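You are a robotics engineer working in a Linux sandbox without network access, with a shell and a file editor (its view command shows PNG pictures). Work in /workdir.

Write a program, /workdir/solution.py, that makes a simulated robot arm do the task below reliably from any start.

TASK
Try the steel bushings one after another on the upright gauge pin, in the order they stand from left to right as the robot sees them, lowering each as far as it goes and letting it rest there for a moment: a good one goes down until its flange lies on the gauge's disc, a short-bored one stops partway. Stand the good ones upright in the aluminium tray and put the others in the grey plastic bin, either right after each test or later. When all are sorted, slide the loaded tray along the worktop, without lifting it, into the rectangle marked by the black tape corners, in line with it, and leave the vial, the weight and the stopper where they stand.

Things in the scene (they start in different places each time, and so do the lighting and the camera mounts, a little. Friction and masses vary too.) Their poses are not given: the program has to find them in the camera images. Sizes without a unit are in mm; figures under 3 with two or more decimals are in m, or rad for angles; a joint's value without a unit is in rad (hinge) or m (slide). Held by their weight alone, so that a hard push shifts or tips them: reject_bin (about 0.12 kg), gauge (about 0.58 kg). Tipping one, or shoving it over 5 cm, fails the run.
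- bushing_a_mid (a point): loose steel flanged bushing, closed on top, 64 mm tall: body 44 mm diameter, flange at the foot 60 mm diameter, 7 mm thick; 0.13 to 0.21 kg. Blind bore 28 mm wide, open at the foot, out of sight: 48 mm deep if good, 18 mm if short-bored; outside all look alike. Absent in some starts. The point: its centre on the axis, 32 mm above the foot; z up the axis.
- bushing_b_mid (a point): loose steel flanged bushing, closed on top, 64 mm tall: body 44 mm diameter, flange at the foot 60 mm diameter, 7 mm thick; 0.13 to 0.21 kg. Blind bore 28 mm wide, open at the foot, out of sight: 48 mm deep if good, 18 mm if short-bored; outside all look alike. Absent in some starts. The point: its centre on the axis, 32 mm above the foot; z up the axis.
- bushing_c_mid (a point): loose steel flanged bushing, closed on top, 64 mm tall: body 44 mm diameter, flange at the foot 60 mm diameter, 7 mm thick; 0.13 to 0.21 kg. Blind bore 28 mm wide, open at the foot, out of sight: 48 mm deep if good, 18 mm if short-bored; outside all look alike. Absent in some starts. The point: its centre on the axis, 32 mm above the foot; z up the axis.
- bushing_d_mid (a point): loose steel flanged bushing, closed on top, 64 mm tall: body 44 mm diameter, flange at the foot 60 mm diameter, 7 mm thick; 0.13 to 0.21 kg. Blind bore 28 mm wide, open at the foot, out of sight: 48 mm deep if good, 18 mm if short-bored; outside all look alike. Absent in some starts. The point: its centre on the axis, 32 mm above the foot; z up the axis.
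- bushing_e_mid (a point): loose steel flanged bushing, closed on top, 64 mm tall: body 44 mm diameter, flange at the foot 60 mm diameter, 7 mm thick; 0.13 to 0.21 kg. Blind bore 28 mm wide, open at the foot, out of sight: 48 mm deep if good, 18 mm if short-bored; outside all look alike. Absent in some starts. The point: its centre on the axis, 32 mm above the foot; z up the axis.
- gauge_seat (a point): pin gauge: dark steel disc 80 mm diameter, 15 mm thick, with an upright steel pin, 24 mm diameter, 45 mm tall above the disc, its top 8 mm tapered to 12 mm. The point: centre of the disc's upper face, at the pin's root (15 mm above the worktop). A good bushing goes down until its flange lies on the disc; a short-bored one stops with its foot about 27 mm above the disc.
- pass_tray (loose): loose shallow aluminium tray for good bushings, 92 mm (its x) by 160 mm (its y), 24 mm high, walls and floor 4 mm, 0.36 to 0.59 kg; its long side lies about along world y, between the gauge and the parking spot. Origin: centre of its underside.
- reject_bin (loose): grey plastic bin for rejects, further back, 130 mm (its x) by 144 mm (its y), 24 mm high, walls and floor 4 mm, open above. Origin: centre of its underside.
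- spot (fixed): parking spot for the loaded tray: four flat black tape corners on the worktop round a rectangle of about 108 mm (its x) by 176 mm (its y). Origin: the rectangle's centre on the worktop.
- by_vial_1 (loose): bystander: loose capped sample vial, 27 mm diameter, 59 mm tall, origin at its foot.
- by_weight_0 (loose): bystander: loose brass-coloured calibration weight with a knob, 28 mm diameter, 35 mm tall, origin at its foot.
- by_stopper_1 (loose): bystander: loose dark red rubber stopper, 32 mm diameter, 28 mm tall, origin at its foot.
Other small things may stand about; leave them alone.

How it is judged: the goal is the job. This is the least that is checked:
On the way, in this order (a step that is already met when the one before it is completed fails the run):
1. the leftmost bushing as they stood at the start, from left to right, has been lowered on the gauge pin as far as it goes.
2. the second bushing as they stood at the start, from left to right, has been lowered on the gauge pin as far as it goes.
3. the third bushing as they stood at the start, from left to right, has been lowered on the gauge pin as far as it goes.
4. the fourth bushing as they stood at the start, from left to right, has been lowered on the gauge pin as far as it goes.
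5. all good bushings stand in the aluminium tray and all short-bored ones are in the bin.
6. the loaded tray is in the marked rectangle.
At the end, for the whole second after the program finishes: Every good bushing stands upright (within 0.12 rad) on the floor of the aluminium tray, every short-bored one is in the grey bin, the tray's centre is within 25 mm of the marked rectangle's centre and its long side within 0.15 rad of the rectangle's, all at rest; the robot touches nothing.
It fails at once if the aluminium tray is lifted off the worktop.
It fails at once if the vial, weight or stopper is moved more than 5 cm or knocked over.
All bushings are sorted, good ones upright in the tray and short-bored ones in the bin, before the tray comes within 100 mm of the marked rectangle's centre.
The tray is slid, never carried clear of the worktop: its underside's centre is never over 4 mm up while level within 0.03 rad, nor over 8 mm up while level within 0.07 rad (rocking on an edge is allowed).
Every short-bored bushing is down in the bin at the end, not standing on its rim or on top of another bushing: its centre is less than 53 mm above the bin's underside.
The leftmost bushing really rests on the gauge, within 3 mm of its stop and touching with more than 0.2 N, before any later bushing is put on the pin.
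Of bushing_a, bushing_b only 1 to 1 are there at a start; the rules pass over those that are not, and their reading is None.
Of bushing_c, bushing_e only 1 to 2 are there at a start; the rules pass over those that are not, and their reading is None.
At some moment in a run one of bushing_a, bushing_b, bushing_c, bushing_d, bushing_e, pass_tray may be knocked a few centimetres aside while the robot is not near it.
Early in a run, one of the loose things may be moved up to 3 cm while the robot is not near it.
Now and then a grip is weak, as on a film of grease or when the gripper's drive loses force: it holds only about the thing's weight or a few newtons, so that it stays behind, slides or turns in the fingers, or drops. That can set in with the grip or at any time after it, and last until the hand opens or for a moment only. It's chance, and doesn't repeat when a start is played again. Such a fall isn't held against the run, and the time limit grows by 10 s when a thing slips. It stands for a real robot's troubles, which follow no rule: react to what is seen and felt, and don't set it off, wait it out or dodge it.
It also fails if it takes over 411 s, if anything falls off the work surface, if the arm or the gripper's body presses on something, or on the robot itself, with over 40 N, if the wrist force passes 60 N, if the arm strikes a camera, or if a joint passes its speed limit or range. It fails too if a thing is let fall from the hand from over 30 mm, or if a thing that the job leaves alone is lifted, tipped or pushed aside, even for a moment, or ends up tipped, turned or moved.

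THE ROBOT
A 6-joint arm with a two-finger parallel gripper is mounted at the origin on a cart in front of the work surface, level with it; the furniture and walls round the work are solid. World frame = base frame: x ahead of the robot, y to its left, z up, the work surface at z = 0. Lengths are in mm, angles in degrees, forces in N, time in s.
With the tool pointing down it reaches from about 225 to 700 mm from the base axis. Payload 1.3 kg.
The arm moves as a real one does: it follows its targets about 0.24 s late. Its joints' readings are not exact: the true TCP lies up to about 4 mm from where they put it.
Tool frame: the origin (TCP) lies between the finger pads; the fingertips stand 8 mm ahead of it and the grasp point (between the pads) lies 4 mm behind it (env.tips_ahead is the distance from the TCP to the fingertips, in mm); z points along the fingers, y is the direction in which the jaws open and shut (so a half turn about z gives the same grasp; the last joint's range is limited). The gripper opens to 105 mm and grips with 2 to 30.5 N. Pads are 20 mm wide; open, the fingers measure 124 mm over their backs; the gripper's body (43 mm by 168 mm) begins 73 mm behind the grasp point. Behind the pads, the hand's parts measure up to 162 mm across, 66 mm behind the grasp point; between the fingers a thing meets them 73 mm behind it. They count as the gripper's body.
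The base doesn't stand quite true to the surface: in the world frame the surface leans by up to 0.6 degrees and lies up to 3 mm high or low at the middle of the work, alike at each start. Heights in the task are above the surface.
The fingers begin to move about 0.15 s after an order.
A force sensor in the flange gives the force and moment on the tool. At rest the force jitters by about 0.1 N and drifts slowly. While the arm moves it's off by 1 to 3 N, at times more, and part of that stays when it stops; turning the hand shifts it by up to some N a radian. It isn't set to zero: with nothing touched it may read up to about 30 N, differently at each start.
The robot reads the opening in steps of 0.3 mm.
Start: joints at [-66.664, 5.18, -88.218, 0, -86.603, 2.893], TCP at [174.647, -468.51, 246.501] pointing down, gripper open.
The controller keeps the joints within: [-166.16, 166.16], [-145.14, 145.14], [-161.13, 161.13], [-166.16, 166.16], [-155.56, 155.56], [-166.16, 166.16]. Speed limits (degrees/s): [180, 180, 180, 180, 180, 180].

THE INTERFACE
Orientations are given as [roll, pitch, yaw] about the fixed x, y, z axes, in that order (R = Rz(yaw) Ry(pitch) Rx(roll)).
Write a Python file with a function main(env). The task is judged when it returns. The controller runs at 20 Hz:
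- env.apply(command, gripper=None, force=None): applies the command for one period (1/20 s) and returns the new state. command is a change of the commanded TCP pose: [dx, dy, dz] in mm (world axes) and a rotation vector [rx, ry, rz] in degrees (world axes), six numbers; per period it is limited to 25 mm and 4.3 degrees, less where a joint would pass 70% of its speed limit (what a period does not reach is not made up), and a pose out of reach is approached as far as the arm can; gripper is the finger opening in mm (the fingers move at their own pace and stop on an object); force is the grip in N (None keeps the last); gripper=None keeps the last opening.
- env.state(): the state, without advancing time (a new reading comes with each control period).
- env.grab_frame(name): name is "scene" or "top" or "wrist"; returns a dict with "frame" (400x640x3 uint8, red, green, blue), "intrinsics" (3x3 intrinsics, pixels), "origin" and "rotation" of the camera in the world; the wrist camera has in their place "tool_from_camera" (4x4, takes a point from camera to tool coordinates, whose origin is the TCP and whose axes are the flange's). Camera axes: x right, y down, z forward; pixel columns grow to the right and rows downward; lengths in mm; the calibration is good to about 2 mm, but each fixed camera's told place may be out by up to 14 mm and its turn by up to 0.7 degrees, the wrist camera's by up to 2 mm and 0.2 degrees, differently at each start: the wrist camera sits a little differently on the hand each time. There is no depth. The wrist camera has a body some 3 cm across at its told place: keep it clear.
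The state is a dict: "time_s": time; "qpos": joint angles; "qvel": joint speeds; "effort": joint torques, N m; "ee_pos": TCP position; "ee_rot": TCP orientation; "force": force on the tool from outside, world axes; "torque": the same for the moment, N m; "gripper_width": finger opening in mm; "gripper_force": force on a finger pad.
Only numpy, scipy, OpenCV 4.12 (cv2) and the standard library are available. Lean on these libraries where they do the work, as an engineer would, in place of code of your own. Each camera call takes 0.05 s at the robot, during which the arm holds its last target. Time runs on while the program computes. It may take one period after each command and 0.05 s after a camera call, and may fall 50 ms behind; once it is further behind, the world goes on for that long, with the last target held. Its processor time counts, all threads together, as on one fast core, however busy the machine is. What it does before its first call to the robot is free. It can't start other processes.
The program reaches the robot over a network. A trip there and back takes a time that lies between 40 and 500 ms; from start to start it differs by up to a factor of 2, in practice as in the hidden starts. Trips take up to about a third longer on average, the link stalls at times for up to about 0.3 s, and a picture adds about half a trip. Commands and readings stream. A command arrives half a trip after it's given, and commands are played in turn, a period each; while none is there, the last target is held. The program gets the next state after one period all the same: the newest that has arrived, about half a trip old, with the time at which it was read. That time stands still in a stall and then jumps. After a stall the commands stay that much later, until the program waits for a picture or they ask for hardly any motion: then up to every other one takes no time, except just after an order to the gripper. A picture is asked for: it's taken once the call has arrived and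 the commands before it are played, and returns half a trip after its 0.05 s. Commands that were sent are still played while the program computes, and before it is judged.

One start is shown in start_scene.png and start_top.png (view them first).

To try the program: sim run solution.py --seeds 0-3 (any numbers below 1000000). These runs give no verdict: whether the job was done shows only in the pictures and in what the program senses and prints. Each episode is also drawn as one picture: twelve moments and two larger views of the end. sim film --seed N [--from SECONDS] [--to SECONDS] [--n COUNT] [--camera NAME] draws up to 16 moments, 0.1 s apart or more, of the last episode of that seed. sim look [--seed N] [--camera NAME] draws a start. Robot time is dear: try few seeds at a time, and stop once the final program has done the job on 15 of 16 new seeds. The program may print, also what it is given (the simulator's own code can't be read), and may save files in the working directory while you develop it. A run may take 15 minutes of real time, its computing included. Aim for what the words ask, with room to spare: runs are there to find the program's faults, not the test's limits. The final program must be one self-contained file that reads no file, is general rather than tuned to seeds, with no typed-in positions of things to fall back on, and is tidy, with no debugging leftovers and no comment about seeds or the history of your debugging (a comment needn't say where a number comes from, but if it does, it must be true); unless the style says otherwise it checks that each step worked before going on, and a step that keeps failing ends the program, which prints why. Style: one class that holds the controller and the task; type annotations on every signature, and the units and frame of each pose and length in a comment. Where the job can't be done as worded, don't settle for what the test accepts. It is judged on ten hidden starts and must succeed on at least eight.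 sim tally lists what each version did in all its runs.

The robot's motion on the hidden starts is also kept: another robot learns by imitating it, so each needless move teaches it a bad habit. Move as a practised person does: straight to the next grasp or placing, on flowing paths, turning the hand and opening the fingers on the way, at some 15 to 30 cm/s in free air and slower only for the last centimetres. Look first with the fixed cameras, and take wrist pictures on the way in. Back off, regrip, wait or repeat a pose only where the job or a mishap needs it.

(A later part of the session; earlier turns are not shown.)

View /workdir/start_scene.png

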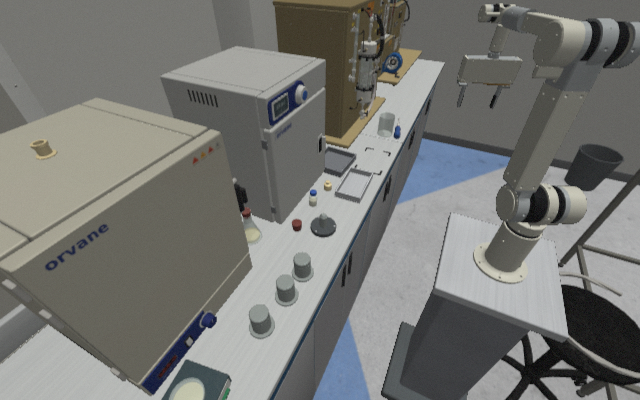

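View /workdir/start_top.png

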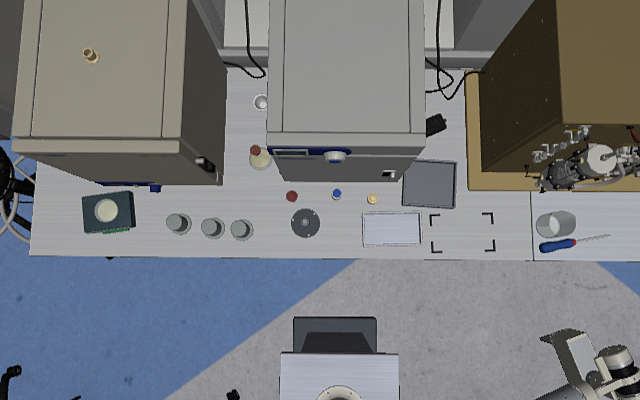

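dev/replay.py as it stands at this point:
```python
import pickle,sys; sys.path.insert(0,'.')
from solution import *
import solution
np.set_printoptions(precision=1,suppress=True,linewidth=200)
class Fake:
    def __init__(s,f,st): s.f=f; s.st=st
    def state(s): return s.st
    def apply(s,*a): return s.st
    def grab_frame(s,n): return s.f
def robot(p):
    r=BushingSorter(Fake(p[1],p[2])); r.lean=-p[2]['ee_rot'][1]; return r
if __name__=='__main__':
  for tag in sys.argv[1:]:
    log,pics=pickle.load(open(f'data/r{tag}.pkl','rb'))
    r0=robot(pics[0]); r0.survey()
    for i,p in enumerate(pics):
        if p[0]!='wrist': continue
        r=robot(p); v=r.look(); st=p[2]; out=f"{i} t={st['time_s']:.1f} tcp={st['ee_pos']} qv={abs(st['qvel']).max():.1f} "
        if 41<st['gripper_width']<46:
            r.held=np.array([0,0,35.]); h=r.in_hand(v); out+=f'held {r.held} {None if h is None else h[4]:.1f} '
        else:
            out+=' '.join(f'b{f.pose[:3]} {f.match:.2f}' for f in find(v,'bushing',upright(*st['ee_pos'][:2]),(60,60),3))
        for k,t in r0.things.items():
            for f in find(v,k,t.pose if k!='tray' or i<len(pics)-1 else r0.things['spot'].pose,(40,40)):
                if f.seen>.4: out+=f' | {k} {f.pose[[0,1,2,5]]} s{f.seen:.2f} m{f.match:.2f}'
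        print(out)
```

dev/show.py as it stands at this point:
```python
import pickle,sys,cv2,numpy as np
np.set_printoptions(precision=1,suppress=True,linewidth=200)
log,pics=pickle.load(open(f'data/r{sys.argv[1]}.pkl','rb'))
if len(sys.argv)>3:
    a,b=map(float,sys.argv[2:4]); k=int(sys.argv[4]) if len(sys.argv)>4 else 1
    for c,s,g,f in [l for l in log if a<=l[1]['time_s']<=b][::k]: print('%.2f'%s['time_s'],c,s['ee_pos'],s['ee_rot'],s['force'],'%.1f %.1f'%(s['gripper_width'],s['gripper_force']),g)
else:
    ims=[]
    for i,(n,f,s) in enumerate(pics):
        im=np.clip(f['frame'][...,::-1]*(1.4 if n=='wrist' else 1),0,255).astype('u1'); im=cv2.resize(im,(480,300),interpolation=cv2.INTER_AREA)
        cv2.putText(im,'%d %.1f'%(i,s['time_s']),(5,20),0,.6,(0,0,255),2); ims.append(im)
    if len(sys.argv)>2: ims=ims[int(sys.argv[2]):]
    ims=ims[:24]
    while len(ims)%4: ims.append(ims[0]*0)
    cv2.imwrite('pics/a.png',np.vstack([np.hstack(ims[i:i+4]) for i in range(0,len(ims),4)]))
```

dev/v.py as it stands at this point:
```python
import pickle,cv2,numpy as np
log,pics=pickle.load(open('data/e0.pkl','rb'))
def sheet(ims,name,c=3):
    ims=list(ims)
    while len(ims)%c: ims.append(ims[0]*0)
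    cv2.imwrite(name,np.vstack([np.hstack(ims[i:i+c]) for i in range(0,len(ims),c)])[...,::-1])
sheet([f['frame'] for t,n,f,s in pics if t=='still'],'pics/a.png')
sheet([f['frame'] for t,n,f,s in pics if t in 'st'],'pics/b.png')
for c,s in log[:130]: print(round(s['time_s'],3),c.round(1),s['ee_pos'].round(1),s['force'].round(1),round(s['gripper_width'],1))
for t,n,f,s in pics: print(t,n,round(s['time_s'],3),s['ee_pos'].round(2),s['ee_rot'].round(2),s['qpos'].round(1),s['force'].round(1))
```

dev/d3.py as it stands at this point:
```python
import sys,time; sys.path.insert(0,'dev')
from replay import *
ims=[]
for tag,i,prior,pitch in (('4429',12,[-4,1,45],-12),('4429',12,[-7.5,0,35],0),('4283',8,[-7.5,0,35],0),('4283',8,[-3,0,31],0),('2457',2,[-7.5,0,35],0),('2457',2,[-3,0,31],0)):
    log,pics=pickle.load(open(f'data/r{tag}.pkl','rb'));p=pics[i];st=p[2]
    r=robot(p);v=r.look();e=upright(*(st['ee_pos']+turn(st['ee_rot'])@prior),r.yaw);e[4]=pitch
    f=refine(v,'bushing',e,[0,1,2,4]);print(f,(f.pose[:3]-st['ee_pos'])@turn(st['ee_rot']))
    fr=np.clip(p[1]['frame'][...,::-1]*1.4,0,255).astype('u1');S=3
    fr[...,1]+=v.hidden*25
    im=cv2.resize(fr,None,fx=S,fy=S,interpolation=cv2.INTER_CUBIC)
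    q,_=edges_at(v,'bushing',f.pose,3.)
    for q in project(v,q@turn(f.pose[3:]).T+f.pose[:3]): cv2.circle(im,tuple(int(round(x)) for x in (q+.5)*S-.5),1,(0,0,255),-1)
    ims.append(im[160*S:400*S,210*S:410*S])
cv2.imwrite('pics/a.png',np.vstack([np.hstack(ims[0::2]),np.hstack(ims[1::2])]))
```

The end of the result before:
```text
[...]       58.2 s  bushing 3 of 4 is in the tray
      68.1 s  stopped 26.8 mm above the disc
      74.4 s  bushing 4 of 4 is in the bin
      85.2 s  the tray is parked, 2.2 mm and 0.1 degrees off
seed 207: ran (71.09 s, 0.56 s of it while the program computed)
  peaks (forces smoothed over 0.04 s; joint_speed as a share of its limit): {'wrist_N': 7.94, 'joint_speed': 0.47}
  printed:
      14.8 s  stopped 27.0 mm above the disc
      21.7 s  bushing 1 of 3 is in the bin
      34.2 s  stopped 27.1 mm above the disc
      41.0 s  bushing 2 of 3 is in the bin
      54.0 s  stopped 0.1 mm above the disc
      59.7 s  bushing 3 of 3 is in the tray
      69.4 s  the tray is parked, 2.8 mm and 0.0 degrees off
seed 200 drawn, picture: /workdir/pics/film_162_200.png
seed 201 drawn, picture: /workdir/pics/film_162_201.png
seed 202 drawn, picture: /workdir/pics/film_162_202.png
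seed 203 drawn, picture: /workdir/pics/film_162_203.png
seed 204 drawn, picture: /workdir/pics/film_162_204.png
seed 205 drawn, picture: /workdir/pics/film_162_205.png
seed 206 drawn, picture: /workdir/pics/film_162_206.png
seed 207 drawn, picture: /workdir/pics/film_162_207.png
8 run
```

```bash
cd /workdir && cat > dev/ends.py <<'EOF'
import sys,cv2,glob,numpy as np
ims=[]
for s in sys.argv[1:]:
    im=cv2.imread(sorted(glob.glob(f'pics/film_*_{s}.png'))[-1]); b=im[675:]
    t=cv2.resize(b[150:310,800:1160],None,fx=2,fy=2,interpolation=cv2.INTER_CUBIC); w=cv2.resize(b[:,:600],(427,320),interpolation=cv2.INTER_AREA)
    c=np.hstack([w,t]); cv2.putText(c,s,(440,25),0,.8,(0,0,255),2); ims.append(c)
cv2.imwrite('pics/a.png',np.vstack([np.hstack(ims[i:i+2]) for i in range(0,len(ims),2)]))
EOF
python3 dev/ends.py 200 201 202 203 204 205 206 207
```

View /workdir/pics/a.png

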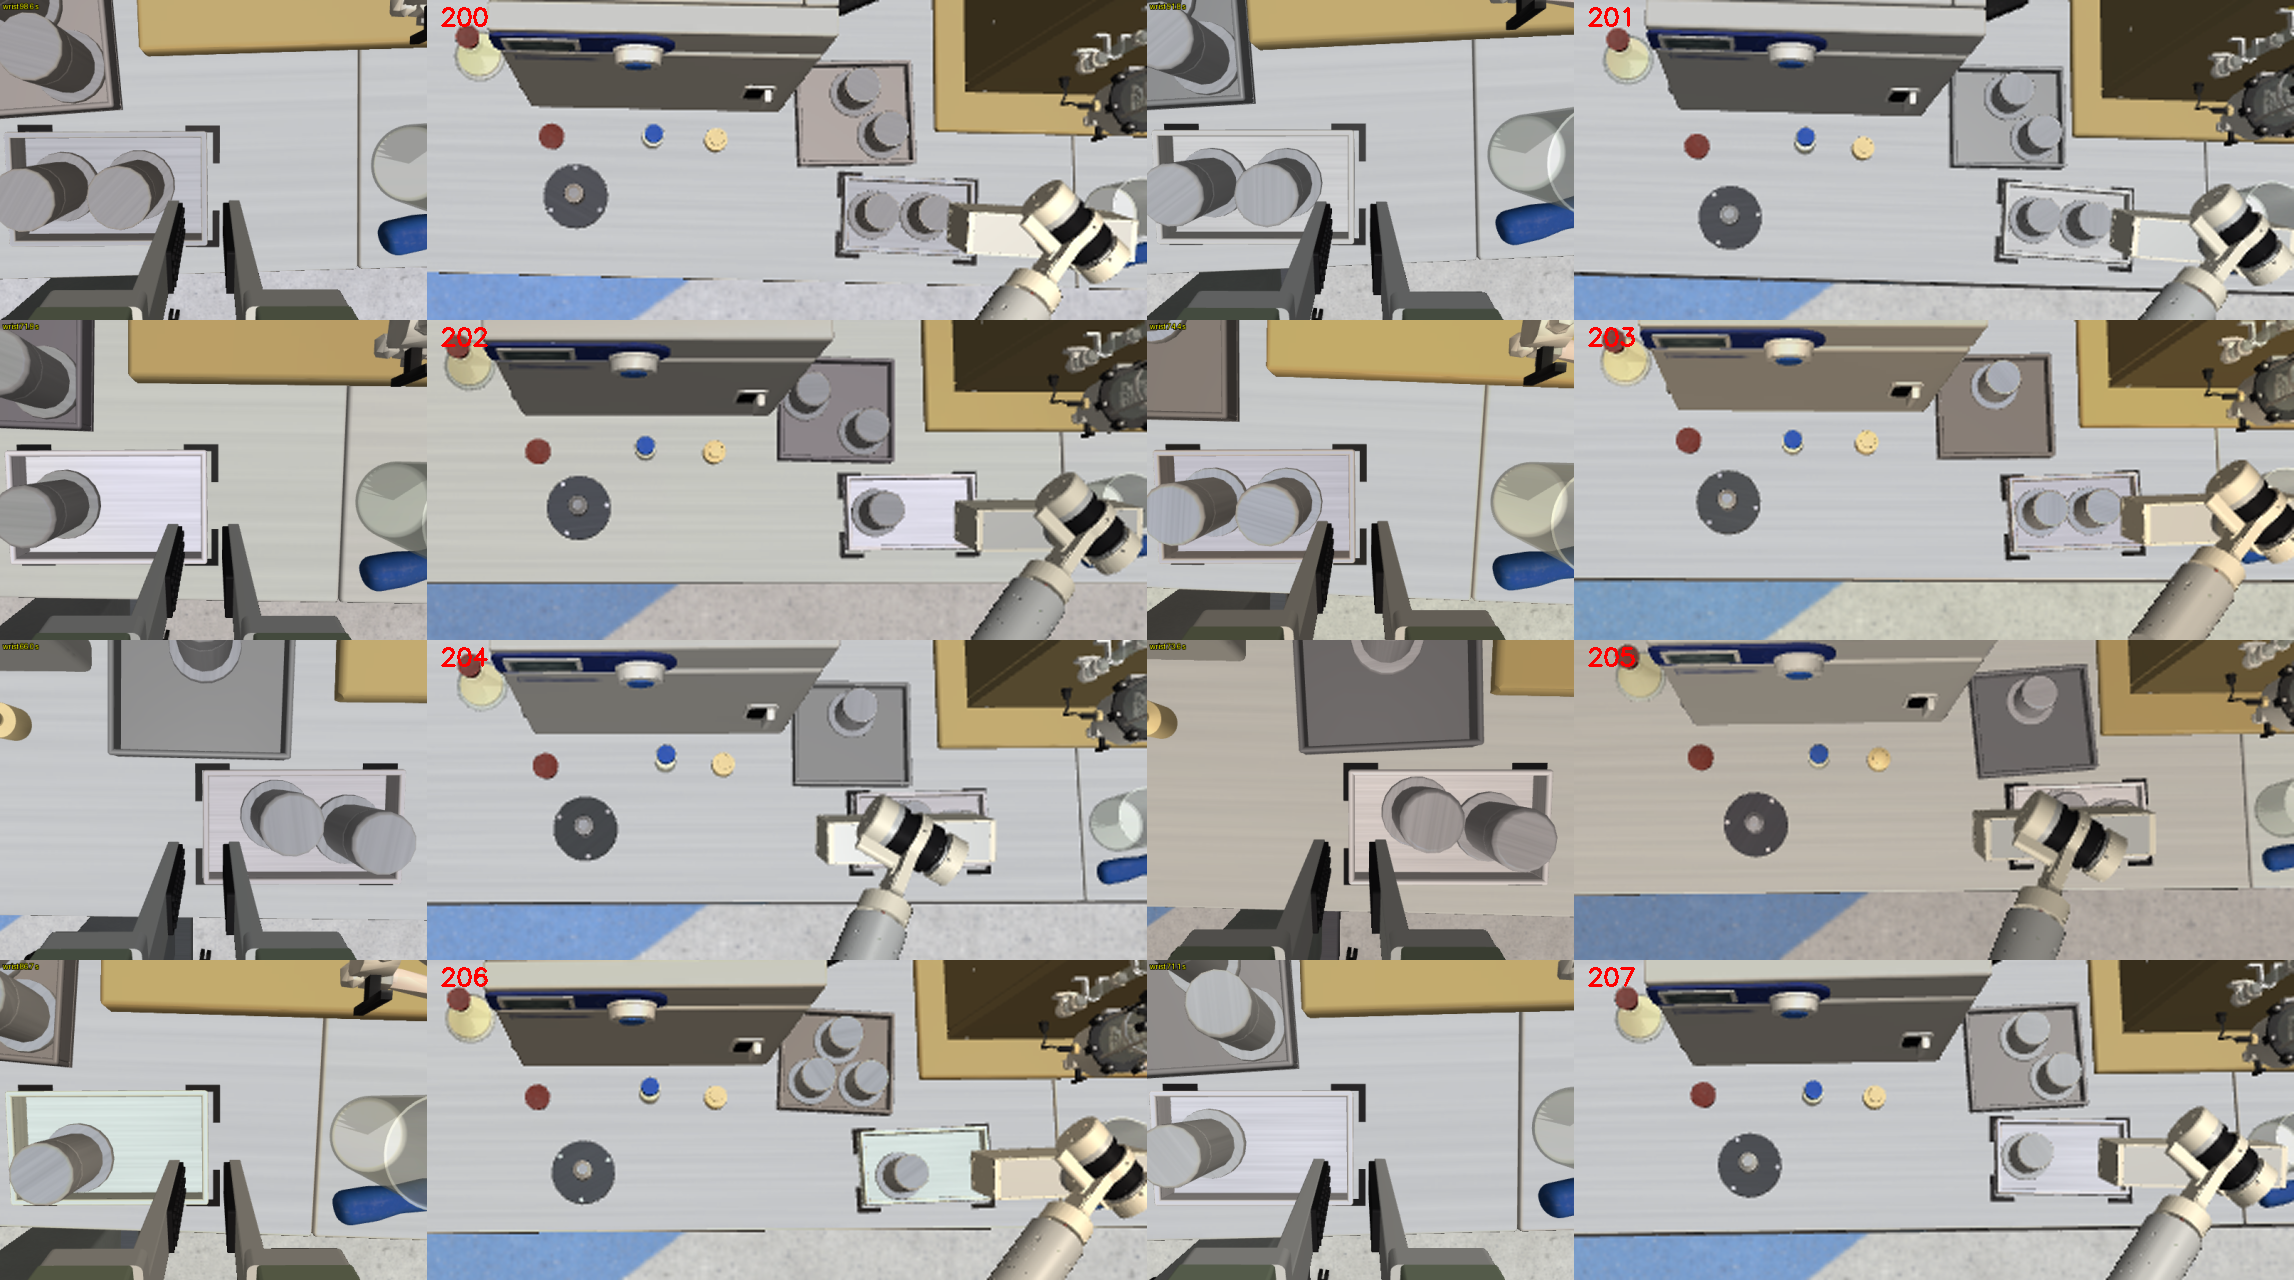

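```bash
cd /workdir && python3 dev/replay.py 793 | sed -n 4,8p | cut -c1-110; python3 dev/show.py 793 25 34 6; python3 dev/replay.py 1679 | sed -n 4,8p | cut -c1-110; python3 dev/show.py 1679 26 36.2 6
```

```text
5 t=17.5 tcp=[ 524.  -258.2  120.7] qv=0.4 held [-9.5  1.3 36.9] 0.7  | tray [ 477.6 -111.     0.    -2.2] s0.
6 t=26.2 tcp=[468.7 341.4 103.2] qv=0.4 b[480.  351.5   0. ] 0.91
7 t=31.2 tcp=[466.8  82.9 120.8] qv=0.2 held [-8.3  1.4 35.7] 0.8 
8 t=33.8 tcp=[471.7  89.5  75. ] qv=0.3 held [-6.9  1.5 34.1] 0.4 
9 t=38.8 tcp=[ 523.9 -259.   121. ] qv=0.4 held [-8.1  1.4 36.1] 0.8  | tray [ 477.4 -110.2    0.    -2.2] s0.
25.01 [468.4 340.4 102.3] [475.9 164.1 106.5] [179.8 -12.2  53.7] [-2.1 -1.6  8.6] 68.1 0.0 68.0
25.27 [468.3 342.3 102.3] [474.  234.2 107. ] [179.9 -12.2  47.4] [-1.7 -1.1 10.3] 68.1 0.0 68.0
26.22 [468.5 341.9 102.1] [468.7 341.5 103. ] [-180.   -12.    37.9] [-2.1 -0.   9.4] 68.1 0.0 68.0
26.56 [480.6 352.   79.5] [468.4 341.8 102.6] [-180.  -12.   38.] [-2.5 -0.3  9.5] 68.1 0.0 68.0
26.77 [479.9 351.4  51.4] [468.5 342.  101.8] [-180.  -12.   38.] [-2.8  0.   9.1] 68.1 0.0 68.0
27.12 [479.9 351.4  31.4] [477.6 349.5  84.4] [180. -12.  38.] [-3.1 -1.2  9.4] 68.1 0.0 68.0
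27.44 [479.9 351.4  34.1] [482.3 353.3  63.9] [180.  -12.3  38. ] [-2.6  0.2 10. ] 68.1 0.0 0.0
27.70 [479.9 351.4  34.1] [480.3 351.7  40.6] [180. -12.  38.] [-2.1  0.4  8.8] 68.1 0.0 0.0
28.05 [479.9 351.4  34.1] [480.2 351.6  34.4] [180. -12.  38.] [-1.8  0.2  9.6] 66.4 0.0 0.0
28.35 [480.1 351.6  34.7] [480.2 351.6  34.4] [180. -12.  38.] [-1.8  0.4  9.8] 43.1 16.0 0.0
28.65 [481.8 352.8  60.4] [480.2 351.6  34.4] [180. -12.  38.] [-1.8  0.4 10.4] 43.1 16.0 0.0
28.95 [480.3 351.7 107.2] [480.2 351.6  34.4] [180. -12.  38.] [-1.8  0.6 10.7] 43.1 16.0 0.0
29.24 [477.3 299.9 123.1] [478.3 350.1  55.5] [180.  -11.8  38. ] [-3.  -0.3  7.3] 43.1 16.0 0.0
29.52 [473.1 214.2 120.3] [480.3 351.7  91.7] [180.  -12.1  38. ] [-2.3 -0.6  7.1] 43.1 16.0 0.0
29.82 [469.1 133.5 120.3] [481.1 328.2 122.8] [180.  -12.5  38.2] [-2.1  1.1  8.1] 43.1 16.0 0.0
30.12 [466.1  74.4 120.3] [477.3 247.1 123.9] [180.  -12.2  38.1] [-2.1  0.8  7.2] 43.1 16.0 0.0
30.45 [466.5  82.4 120.3] [473.9 159.4 124. ] [179.9 -12.3  38.1] [-1.9 -0.2  7.3] 43.1 16.0 0.0
31.35 [468.1  84.3 117. ] [466.6  82.6 120.5] [180. -12.  38.] [-2.5 -0.1  7.5] 43.1 16.0 0.0
31.68 [472.9  90.5  90. ] [466.5  82.4 120.4] [-180.  -12.   38.] [-2.2  0.2  7.6] 43.1 16.0 0.0
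31.99 [472.2  89.6  75.7] [468.5  83.1 119.1] [179.9 -12.2  37.9] [-3.1  0.   8.3] 43.1 16.0 0.0
32.25 [472.2  89.6  74. ] [472.7  88.7  99.9] [179.9 -12.1  38. ] [-2.8 -0.2  6.8] 43.1 16.0 0.0
32.60 [472.2  89.6  74.3] [472.3  89.5  79.6] [-180.  -12.   38.] [-2.4  0.   7.2] 43.1 16.0 0.0
32.87 [472.2  89.6  74.3] [473.9  89.9  77. ] [179.9 -12.3  38. ] [-3.9 -0.7 15.9] 43.1 16.0 0.0
33.83 [472.2  89.6  76.8] [471.6  89.5  75. ] [-179.9  -11.8   38. ] [-1.9  0.3 10.9] 42.8 16.0 57.0
5 t=19.8 tcp=[ 474.4 -109.5  120.4] qv=0.2 held [-8.1 -0.  34.2] 0.5  | gauge [481.9  92.5   0.    0. ] s0.71 
6 t=26.2 tcp=[451.6 260.1 102.8] qv=0.5 b[464.1 272.9   0. ] 0.78 | gauge [482.3  95.1   0.    0. ] s0.41 m0.7
7 t=31.4 tcp=[475.3  87.6 120.4] qv=0.2 held [-7.9 -0.  34.5] 0.8 
8 t=36.1 tcp=[481.5  93.3  44.8] qv=0.2 held [-7.2  0.  32.1] 1.0 
9 t=41.6 tcp=[ 470.2 -178.6  120.5] qv=0.2 held [-7.7  0.  35.6] 0.4  | tray [ 495.8 -156.3    0.    -2.9] s0.
26.38 [451.7 260.7 102.1] [451.5 260.3 102.3] [-180.  -12.   38.] [ -0.7  -4.7 -10.1] 68.1 0.0 68.0
26.72 [463.4 272.3  81.7] [451.6 260.6 102.4] [-180.  -12.   38.] [ -0.4  -5.1 -10.1] 68.1 0.0 68.0
26.87 [464.2 273.1  51.1] [451.6 260.6 102.4] [-180.  -12.   38.] [ -0.4  -5.  -10.1] 68.1 0.0 68.0
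27.31 [464.1 273.   29.1] [456.5 265.5  94.5] [180. -12.  38.] [ -0.6  -4.4 -10.1] 68.1 0.0 68.0
27.56 [464.1 273.   32.1] [463.5 272.3  76.2] [180. -12.  38.] [-0.7 -4.9 -9.2] 68.1 0.0 0.0
27.82 [464.1 273.   32.1] [465.9 273.9  52. ] [179.9 -12.2  38. ] [-0.  -4.  -8.9] 68.1 0.0 0.0
28.19 [464.1 273.   32.1] [464.3 273.   32.4] [180. -12.  38.] [-0.7 -5.5 -9.5] 68.1 0.0 0.0
28.50 [464.1 273.   32.1] [464.3 273.1  32.3] [180. -12.  38.] [-0.7 -5.5 -9.5] 43.6 16.0 0.0
28.79 [466.1 274.2  44.2] [464.2 273.1  32.2] [180. -12.  38.] [-0.3 -5.2 -9.4] 42.8 16.0 0.0
29.10 [464.9 273.4  91.9] [464.2 273.1  32.2] [180. -12.  38.] [-0.3 -5.2 -9.4] 42.8 16.0 0.0
29.42 [465.3 251.6 124.8] [464.2 273.1  32.2] [-180.  -12.   38.] [ 0.  -5.6 -9.4] 42.8 16.0 0.0
29.72 [470.6 164.2 120.3] [462.5 272.5  54.1] [-179.9  -11.9   38.1] [ -0.3  -4.9 -12.4] 42.8 16.0 0.0
29.97 [475.1  88.7 120.3] [463.3 273.2  92.9] [-179.9  -12.    38.1] [ -0.4  -6.  -12.6] 42.8 16.0 0.0
30.29 [475.3  86.8 120.3] [469.4 232.  122.7] [179.9 -12.3  38.2] [  0.3  -2.9 -12.4] 42.8 16.0 0.0
31.50 [475.4  87.4 120. ] [475.2  87.5 120.4] [180. -12.  38.] [ -0.4  -4.4 -12.1] 42.8 16.0 0.0
31.82 [483.1  94.1  95.8] [475.2  87.3 120.3] [-180.  -12.   38.] [ -0.2  -4.1 -12.3] 42.8 16.0 0.0
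32.14 [482.2  93.3  75.7] [475.2  87.3 120.3] [-180.  -12.   38.] [ -0.3  -4.1 -12.2] 42.8 16.0 0.0
32.34 [482.2  93.3  70.2] [477.1  87.6 119.3] [179.8 -12.2  38. ] [ -0.3  -4.8 -11.4] 42.8 16.0 0.0
32.68 [482.2  93.3  71.3] [482.7  92.8  91.2] [180.  -12.1  37.9] [ -0.4  -4.  -11.3] 42.8 16.0 0.0
33.05 [482.2  93.3  71.3] [482.2  93.3  73.6] [-180.  -12.   38.] [ -0.3  -5.2 -11.9] 42.8 16.0 0.0
33.21 [482.2  93.3  71.3] [482.2  93.3  71.8] [-180.  -12.   38.] [ -0.7  -5.1 -11.9] 42.8 16.0 0.0
33.64 [482.2  93.3  59.4] [482.2  93.3  71.4] [180. -12.  38.] [  0.1  -5.  -12.2] 42.8 16.0 0.0
33.87 [482.2  93.3  44.9] [482.2  93.3  71.4] [180. -12.  38.] [ -0.3  -4.9 -12.3] 42.8 16.0 0.0
34.25 [482.2  93.3  44.8] [482.5  93.4  69. ] [180.  -12.1  38. ] [ -0.1  -4.8 -11.9] 42.8 16.0 0.0
34.50 [482.2  93.3  44.8] [481.9  93.3  54.7] [-180.  -12.   38.] [ -1.1  -4.7 -11.7] 42.8 16.0 0.0
34.73 [482.2  93.3  44.8] [482.7  93.4  47.3] [180.  -12.1  38. ] [-0.7 -4.7 -7.3] 42.8 16.0 0.0
35.09 [482.2  93.3  46.3] [483.3  93.6  46. ] [179.9 -12.2  38. ] [ 0.3 -4.9 -7.5] 42.8 16.0 0.0
```

```bash
cd /workdir && cat > dev/d10.py <<'EOF'
import sys; sys.path.insert(0,'dev')
from replay import *
for tag in sys.argv[1:]:
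    log,pics=pickle.load(open(f'data/r{tag}.pkl','rb')); prev=None
    for p in pics:
        st=p[2]
        if p[0]!='wrist' or not 41<st['gripper_width']<46: prev=None; continue
        r=robot(p); v=r.look(); r.held=np.array([-7.5,0,35.]); h=r.in_hand(v)
        if h is None: continue
        hang=st['ee_pos'][2]-h[2]
        if prev and st['ee_pos'][2]<90:
            f=[s['force'][2]-prev[1]['force'][2] for c,s,g,_ in log if prev[1]['time_s']<s['time_s']<st['time_s']]
            print(tag,'%.1f hang %.1f change %.1f peak %.1f rest %.1f grip %.0f'%(st['time_s'],hang,prev[0]-hang,max(f),st['force'][2]-prev[1]['force'][2],st['gripper_force']))
        prev=(hang,st)
EOF
python3 dev/d10.py $(ls -t data/r*.pkl | head -16 | sed 's/.*\/r//;s/.pkl//')
```

```text
5282 27.8 hang 33.1 change 3.0 peak 3.7 rest 3.3 grip 16
793 14.3 hang 37.7 change 0.5 peak 7.8 rest 7.0 grip 16
793 33.8 hang 34.8 change 1.9 peak 8.2 rest 2.8 grip 16
793 57.0 hang 36.0 change 0.3 peak 9.0 rest 6.9 grip 16
793 71.8 hang 36.6 change 0.2 peak 8.4 rest 7.3 grip 16
1679 16.9 hang 35.4 change 0.0 peak 9.9 rest 7.8 grip 16
1679 36.1 hang 32.9 change 2.5 peak 5.0 rest 4.8 grip 16
1679 45.5 hang 33.3 change 3.1 peak 4.3 rest 3.5 grip 16
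1679 57.5 hang 35.6 change -0.0 peak 10.0 rest 8.3 grip 16
1727 14.7 hang 35.7 change 0.1 peak 8.9 rest 6.8 grip 22
1727 30.9 hang 36.3 change 0.2 peak 8.9 rest 7.7 grip 22
1727 50.4 hang 35.8 change -0.1 peak 9.7 rest 7.5 grip 22
3105 34.3 hang 36.4 change -0.1 peak 9.7 rest 8.6 grip 22
3105 63.6 hang 37.0 change -0.1 peak 9.8 rest 7.6 grip 22
6797 16.9 hang 35.5 change 0.1 peak 7.7 rest 6.6 grip 22
6797 39.2 hang 35.4 change 0.6 peak 6.3 rest 5.5 grip 22
6797 63.0 hang 35.8 change 0.2 peak 8.4 rest 6.7 grip 22
4830 15.8 hang 35.0 change 0.0 peak 7.3 rest 5.5 grip 22
4830 33.2 hang 35.6 change -0.1 peak 9.4 rest 7.7 grip 22
4830 54.2 hang 32.2 change 2.6 peak 3.9 rest 3.3 grip 18
4830 74.5 hang 35.2 change -0.1 peak 8.3 rest 7.0 grip 22
4016 13.8 hang 35.7 change 0.1 peak 8.1 rest 7.6 grip 22
4016 33.4 hang 36.5 change -0.9 peak 7.9 rest 6.5 grip 22
4016 54.6 hang 35.5 change 0.0 peak 11.1 rest 8.6 grip 22
4016 69.7 hang 35.8 change 0.0 peak 8.2 rest 6.6 grip 22
3863 16.3 hang 34.7 change 0.0 peak 6.7 rest 6.0 grip 22
3863 34.3 hang 36.0 change -0.0 peak 8.9 rest 7.7 grip 22
3863 57.3 hang 35.0 change -0.0 peak 9.3 rest 6.6 grip 22
3863 76.0 hang 36.1 change 0.1 peak 9.3 rest 7.8 grip 22
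4283 12.7 hang 36.6 change -0.0 peak 8.2 rest 6.5 grip 22
4283 32.2 hang 34.6 change 0.1 peak 9.3 rest 7.5 grip 22
4283 50.2 hang 35.9 change 0.1 peak 8.9 rest 6.9 grip 22
4283 65.5 hang 35.4 change 0.0 peak 8.4 rest 6.8 grip 22
11178 16.0 hang 35.9 change -0.1 peak 8.6 rest 7.1 grip 22
11178 33.5 hang 35.7 change 0.1 peak 7.6 rest 7.3 grip 22
11178 54.7 hang 34.4 change 0.1 peak 8.8 rest 7.4 grip 22
11178 71.7 hang 34.6 change 0.1 peak 7.5 rest 6.9 grip 22
5142 14.1 hang 36.2 change 1.5 peak 5.2 rest 4.1 grip 22
5142 34.9 hang 35.8 change 0.0 peak 7.6 rest 6.9 grip 22
5142 53.5 hang 36.1 change 0.0 peak 7.7 rest 8.0 grip 22
5142 68.2 hang 36.2 change 0.1 peak 7.7 rest 7.4 grip 22
5644 16.1 hang 35.9 change -0.1 peak 8.1 rest 7.7 grip 22
5644 34.3 hang 36.9 change 0.0 peak 6.3 rest 5.3 grip 22
5644 55.8 hang 34.7 change -0.1 peak 6.4 rest 7.2 grip 22
2555 13.9 hang 36.1 change -0.1 peak 8.4 rest 7.9 grip 22
2555 39.2 hang 37.0 change -0.1 peak 7.3 rest 6.1 grip 22
2555 54.5 hang 35.4 change 1.0 peak 6.2 rest 7.6 grip 22
```

```bash
cd /workdir && sim run solution.py --seeds 208-215 && python3 dev/ends.py 208 209 210 211 212 213 214 215
```

View /workdir/pics/a.png

```text
seed 208: ran (71.74 s, 0.42 s of it while the program computed)
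  peaks (forces smoothed over 0.04 s; joint_speed as a share of its limit): {'wrist_N': 8.66, 'joint_speed': 0.46}
  printed:
      13.9 s  stopped 25.2 mm above the disc
      21.8 s  bushing 1 of 3 is in the bin
      33.5 s  stopped 27.1 mm above the disc
      33.5 s  it does not sit right in the fingers: taking a fresh grip
      43.5 s  bushing 2 of 3 is in the bin
      55.7 s  stopped -0.0 mm above the disc
      61.0 s  bushing 3 of 3 is in the tray
      70.2 s  the tray is parked, 1.3 mm and 0.3 degrees off
seed 209: ran (87.29 s, 0.42 s of it while the program computed)
  peaks (forces smoothed over 0.04 s; joint_speed as a share of its limit): {'wrist_N': 8.2, 'joint_speed': 0.46}
  printed:
      16.1 s  stopped -0.5 mm above the disc
      21.4 s  bushing 1 of 4 is in the tray
      32.6 s  stopped 27.0 mm above the disc
      39.5 s  bushing 2 of 4 is in the bin
      52.5 s  stopped -0.1 mm above the disc
      58.2 s  bushing 3 of 4 is in the tray
      68.2 s  stopped 27.0 mm above the disc
      74.7 s  bushing 4 of 4 is in the bin
      85.8 s  the tray is parked, 0.6 mm and 0.1 degrees off
seed 210: ran (72.1 s, 0.53 s of it while the program computed)
  peaks (forces smoothed over 0.04 s; joint_speed as a share of its limit): {'wrist_N': 8.6, 'joint_speed': 0.46}
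  printed:
      16.8 s  stopped 0.1 mm above the disc
      22.4 s  bushing 1 of 3 is in the tray
      33.9 s  stopped 27.1 mm above the disc
      41.1 s  bushing 2 of 3 is in the bin
      54.5 s  stopped -0.1 mm above the disc
      60.5 s  bushing 3 of 3 is in the tray
      70.6 s  the tray is parked, 2.5 mm and 0.7 degrees off
seed 211: ran (68.94 s, 0.48 s of it while the program computed)
  peaks (forces smoothed over 0.04 s; joint_speed as a share of its limit): {'wrist_N': 8.57, 'joint_speed': 0.47}
  printed:
      14.9 s  stopped 26.5 mm above the disc
      21.7 s  bushing 1 of 3 is in the bin
      34.6 s  stopped 0.1 mm above the disc
      40.4 s  bushing 2 of 3 is in the tray
      50.4 s  stopped 27.0 mm above the disc
      56.7 s  bushing 3 of 3 is in the bin
      67.5 s  the tray is parked, 0.7 mm and 0.2 degrees off
seed 212: ran (67.85 s, 0.53 s of it while the program computed)
  peaks (forces smoothed over 0.04 s; joint_speed as a share of its limit): {'wrist_N': 8.16, 'joint_speed': 0.46}
  printed:
      13.9 s  stopped 26.4 mm above the disc
      20.7 s  bushing 1 of 3 is in the bin
      32.9 s  stopped 26.9 mm above the disc
      39.0 s  bushing 2 of 3 is in the bin
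      51.6 s  stopped 0.1 mm above the disc
      56.9 s  bushing 3 of 3 is in the tray
      66.4 s  the tray is parked, 2.1 mm and 0.1 degrees off
seed 213: ran (72.28 s, 0.46 s of it while the program computed)
  peaks (forces smoothed over 0.04 s; joint_speed as a share of its limit): {'wrist_N': 8.2, 'joint_speed': 0.47}
  printed:
      15.2 s  stopped 26.2 mm above the disc
      22.3 s  bushing 1 of 3 is in the bin
      35.0 s  stopped 27.0 mm above the disc
      41.6 s  bushing 2 of 3 is in the bin
      55.3 s  stopped 0.0 mm above the disc
      60.8 s  bushing 3 of 3 is in the tray
      70.6 s  the tray is parked, 0.6 mm and 0.1 degrees off
seed 214: ran (65.94 s, 0.74 s of it while the program computed)
  peaks (forces smoothed over 0.04 s; joint_speed as a share of its limit): {'wrist_N': 10.62, 'joint_speed': 0.47}
  printed:
      14.0 s  stopped 26.8 mm above the disc
      20.4 s  bushing 1 of 3 is in the bin
      33.0 s  stopped 0.2 mm above the disc
      38.1 s  bushing 2 of 3 is in the tray
      47.5 s  stopped 26.9 mm above the disc
      53.7 s  bushing 3 of 3 is in the bin
      64.5 s  the tray is parked, 2.1 mm and 0.0 degrees off
seed 215: ran (91.98 s, 0.33 s of it while the program computed)
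  peaks (forces smoothed over 0.04 s; joint_speed as a share of its limit): {'wrist_N': 8.4, 'joint_speed': 0.49}
  printed:
      15.2 s  stopped 26.6 mm above the disc
      22.5 s  bushing 1 of 4 is in the bin
      35.5 s  stopped 26.9 mm above the disc
      42.0 s  bushing 2 of 4 is in the bin
      55.5 s  stopped 0.0 mm above the disc
      61.1 s  bushing 3 of 4 is in the tray
      71.3 s  stopped 27.0 mm above the disc
      79.5 s  bushing 4 of 4 is in the bin
      90.4 s  the tray is parked, 1.3 mm and 0.0 degrees off
seed 208 drawn, picture: /workdir/pics/film_170_208.png
seed 209 drawn, picture: /workdir/pics/film_170_209.png
seed 210 drawn, picture: /workdir/pics/film_170_210.png
seed 211 drawn, picture: /workdir/pics/film_170_211.png
seed 212 drawn, picture: /workdir/pics/film_170_212.png
seed 213 drawn, picture: /workdir/pics/film_170_213.png
seed 214 drawn, picture: /workdir/pics/film_170_214.png
seed 215 drawn, picture: /workdir/pics/film_170_215.png
8 run
```

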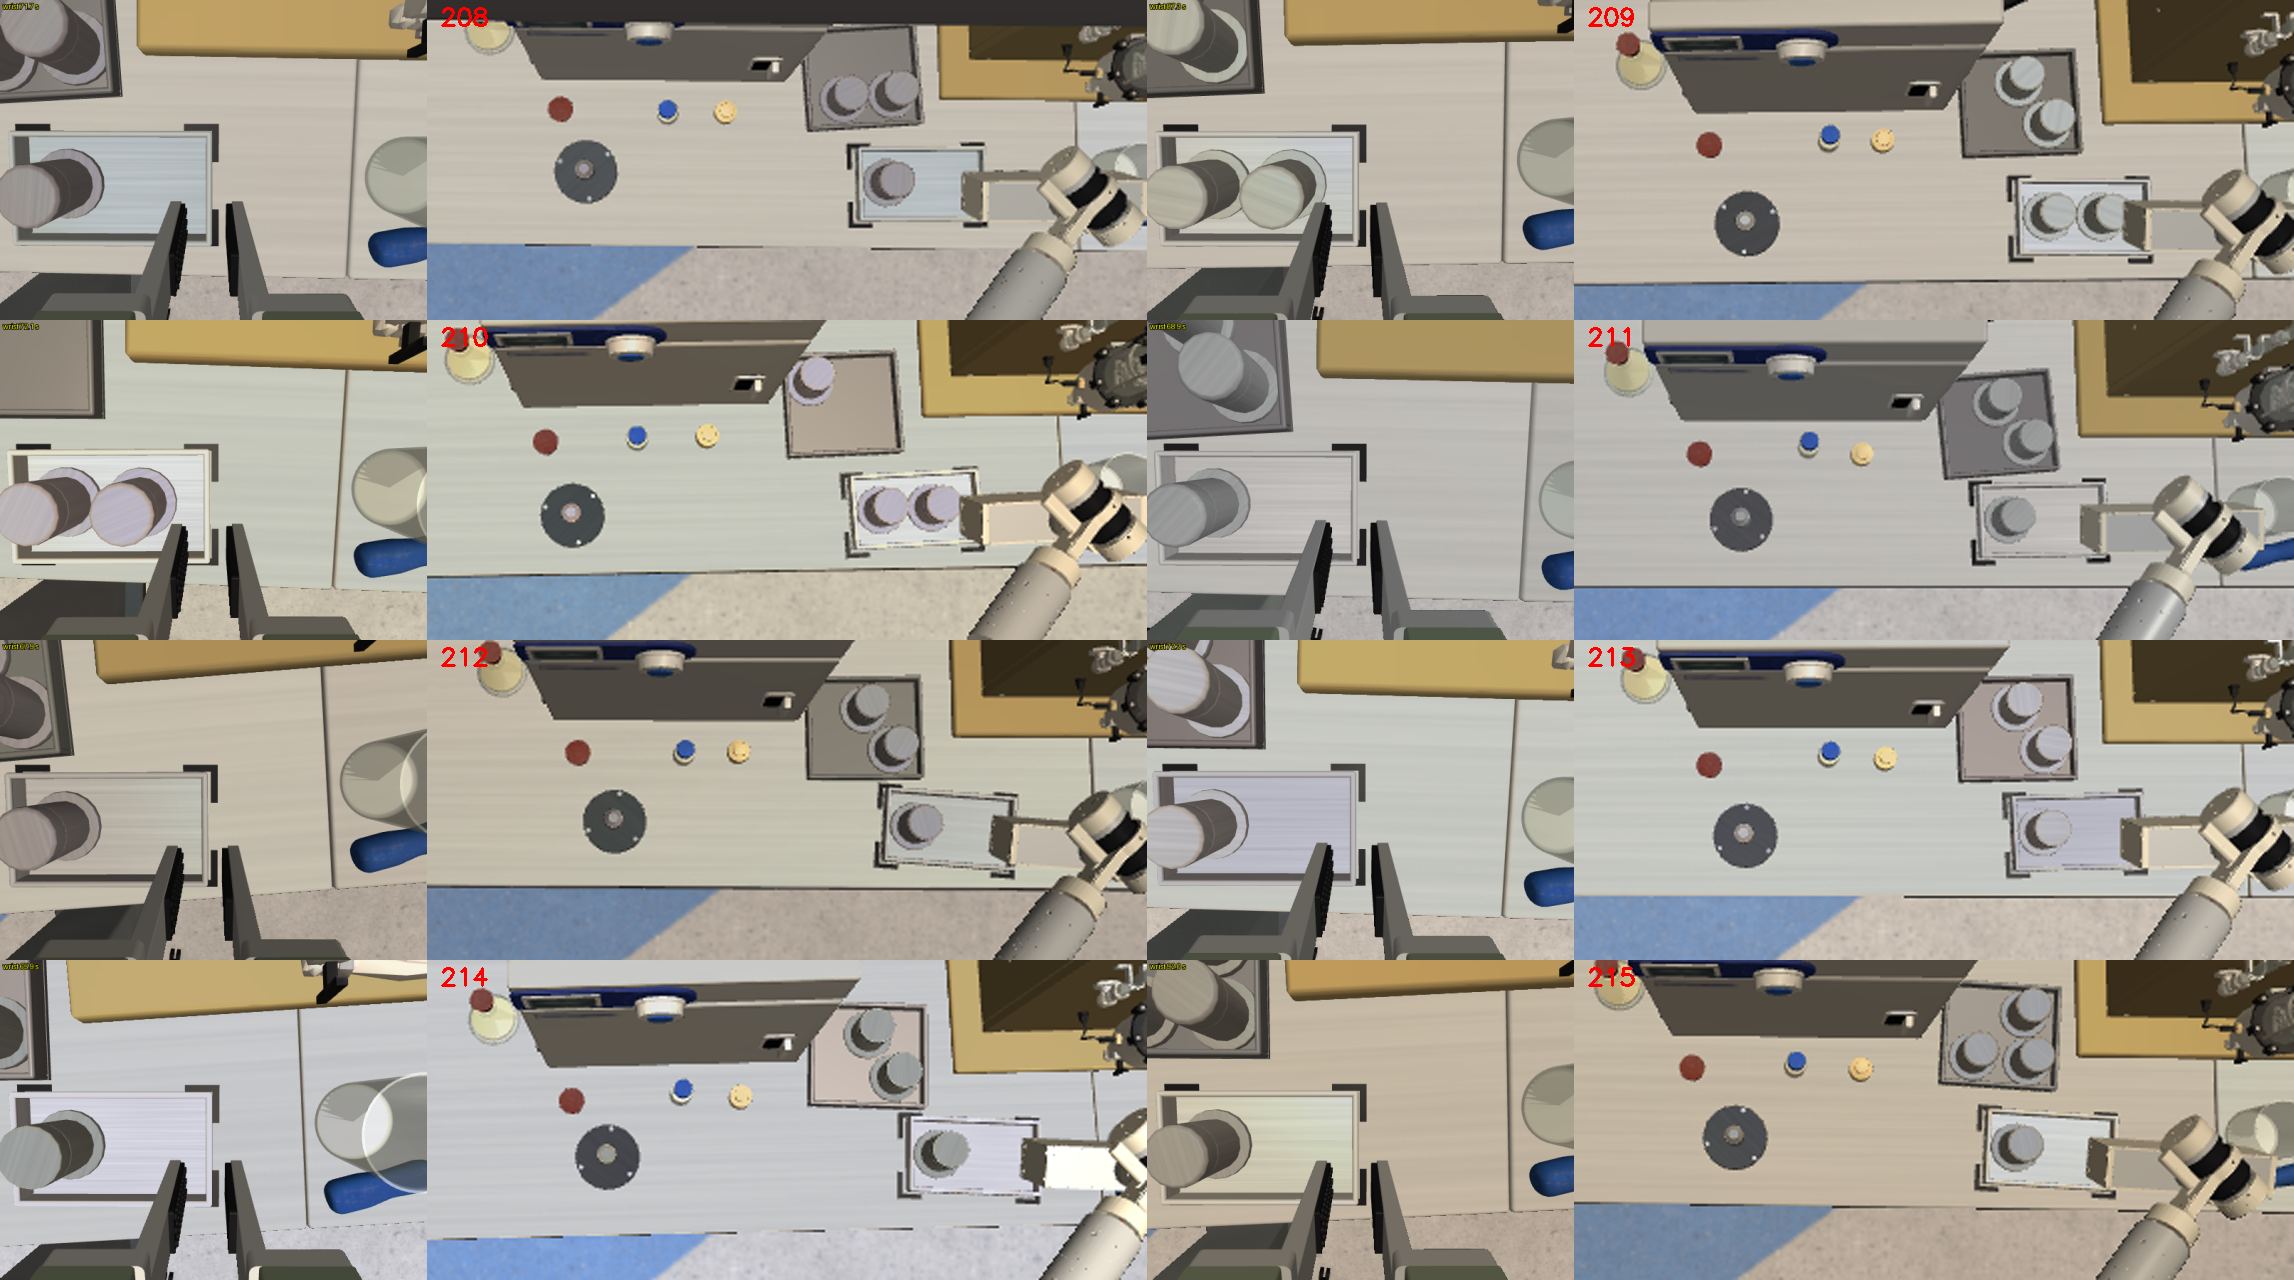

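```bash
cd /workdir && sim tally; python3 -m pyflakes solution.py; grep -nE "seed|DBG|open\(" solution.py
```

```text
versions 1-5: 21 runs
version 6, dev/run1.py: 1 runs, on seeds 9; peak wrist force 3 N, highest fall 0 mm, largest shift of a thing to be left alone 0 mm
version 7, dev/run1.py: 8 runs, on seeds 10-17; peak wrist force 9 N, highest fall 0 mm, largest shift of a thing to be left alone 0 mm
version 8, dev/run1.py: 4 runs, on seeds 6,12,18-19; peak wrist force 11 N, highest fall 0 mm, largest shift of a thing to be left alone 0 mm
version 9, dev/run_i0.py: 1 runs, on seeds 11; peak wrist force 10 N, highest fall 49 mm, largest shift of a thing to be left alone 0 mm
version 10, dev/run_i1.py: 1 runs, on seeds 10; peak wrist force 25 N, highest fall 77 mm, largest shift of a thing to be left alone 0 mm
version 11, dev/run_i2.py: 1 runs, on seeds 15; peak wrist force 13 N, highest fall 0 mm, largest shift of a thing to be left alone 0 mm
version 12, dev/grab2.py: 40 runs, on seeds 100-139; peak wrist force 0 N, highest fall 0 mm, largest shift of a thing to be left alone 0 mm
version 13, dev/grab2.py: 70 runs, on seeds 100-169; peak wrist force 0 N, highest fall 0 mm, largest shift of a thing to be left alone 0 mm
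version 14, dev/run1.py: 4 runs, on seeds 117,139,141,160; peak wrist force 61 N, highest fall 0 mm, largest shift of a thing to be left alone 4 mm
version 15, dev/run1.py: 1 runs, on seeds 141; peak wrist force 8 N, highest fall 0 mm, largest shift of a thing to be left alone 0 mm
version 16, dev/run_i2.py: 2 runs, on seeds 117,141; peak wrist force 12 N, highest fall 0 mm, largest shift of a thing to be left alone 3 mm
version 17, solution.py as it stands: 16 runs, on seeds 200-215; peak wrist force 12 N, highest fall 0 mm, largest shift of a thing to be left alone 0 mm
```

```bash
cd /workdir && cat > dev/d11.py <<'EOF'
import sys; sys.path.insert(0,'dev')
from replay import *
rows=[]
for tag in ('5832','5282'):
    log,pics=pickle.load(open(f'data/r{tag}.pkl','rb')); row=[]
    for p in pics[-6:]:
        v=robot(p).look(); im=p[1]['frame']
        # rectify on the plane of the weight's shoulder
        X,Y=np.meshgrid(np.arange(610,530,-.25),np.arange(-50,-150,-.25),indexing='ij')
        r=sample(im,project(v,np.dstack([X,Y,X*0+24])))
        h=cv2.cvtColor(r,cv2.COLOR_RGB2HSV)
        X,Y=np.meshgrid(np.arange(610,530,-.25),np.arange(-50,-150,-.25),indexing='ij')
        r=r[...,::-1].copy()
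        for k in range(0,400,40): cv2.line(r,(k,0),(k,320),(0,0,255),1); cv2.line(r,(0,k),(400,k),(0,0,255),1)
        cv2.putText(r,'%s %.1f'%(tag,p[2]['time_s']),(5,20),0,.6,(255,0,0),2); row.append(r)
    rows.append(np.hstack(row[1:]))
cv2.imwrite('pics/a.png',np.vstack(rows))
EOF
python3 dev/d11.py
```

View /workdir/pics/a.png

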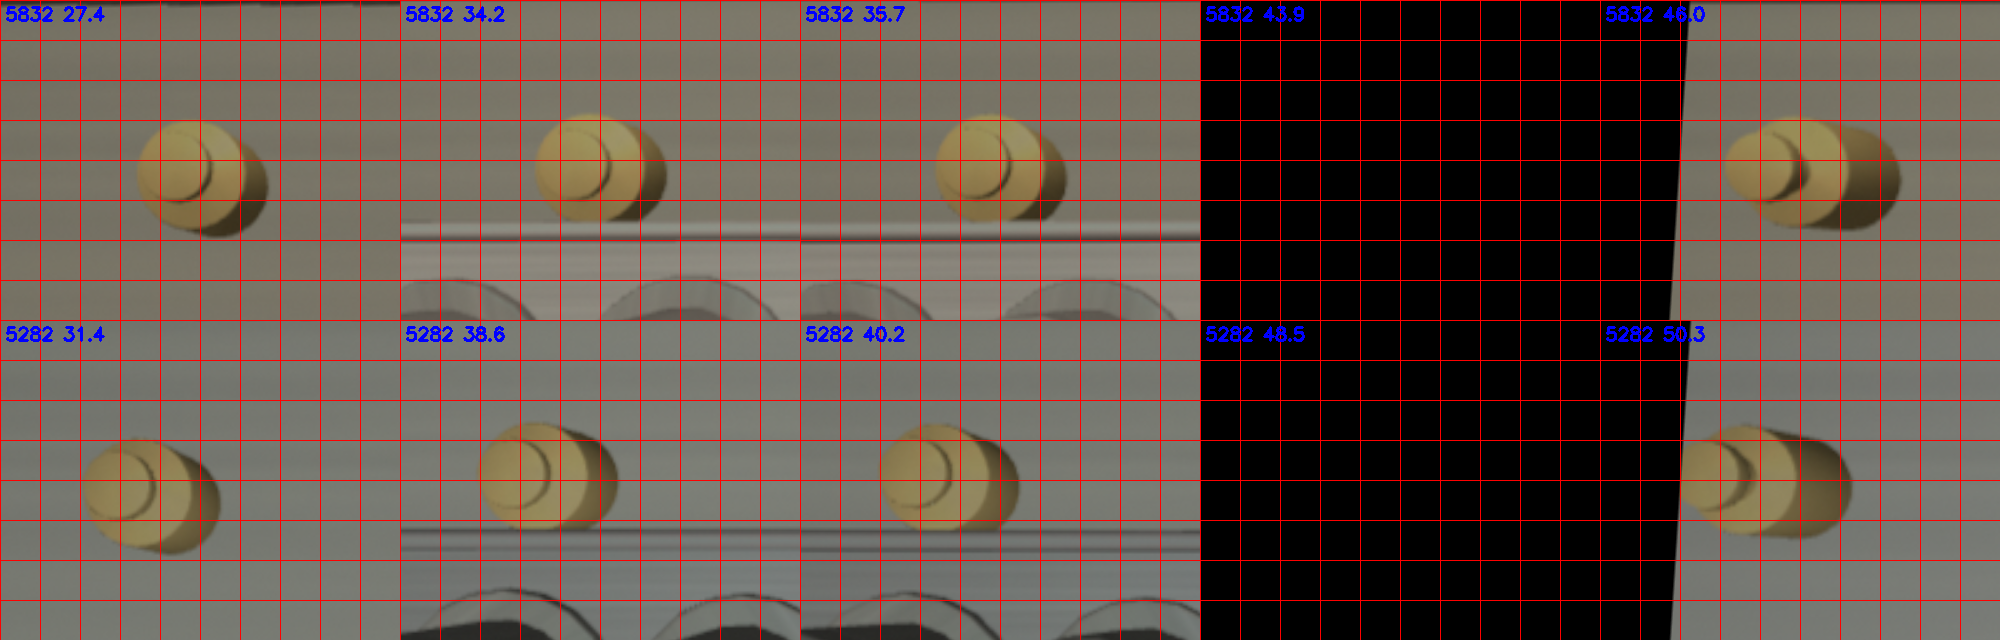

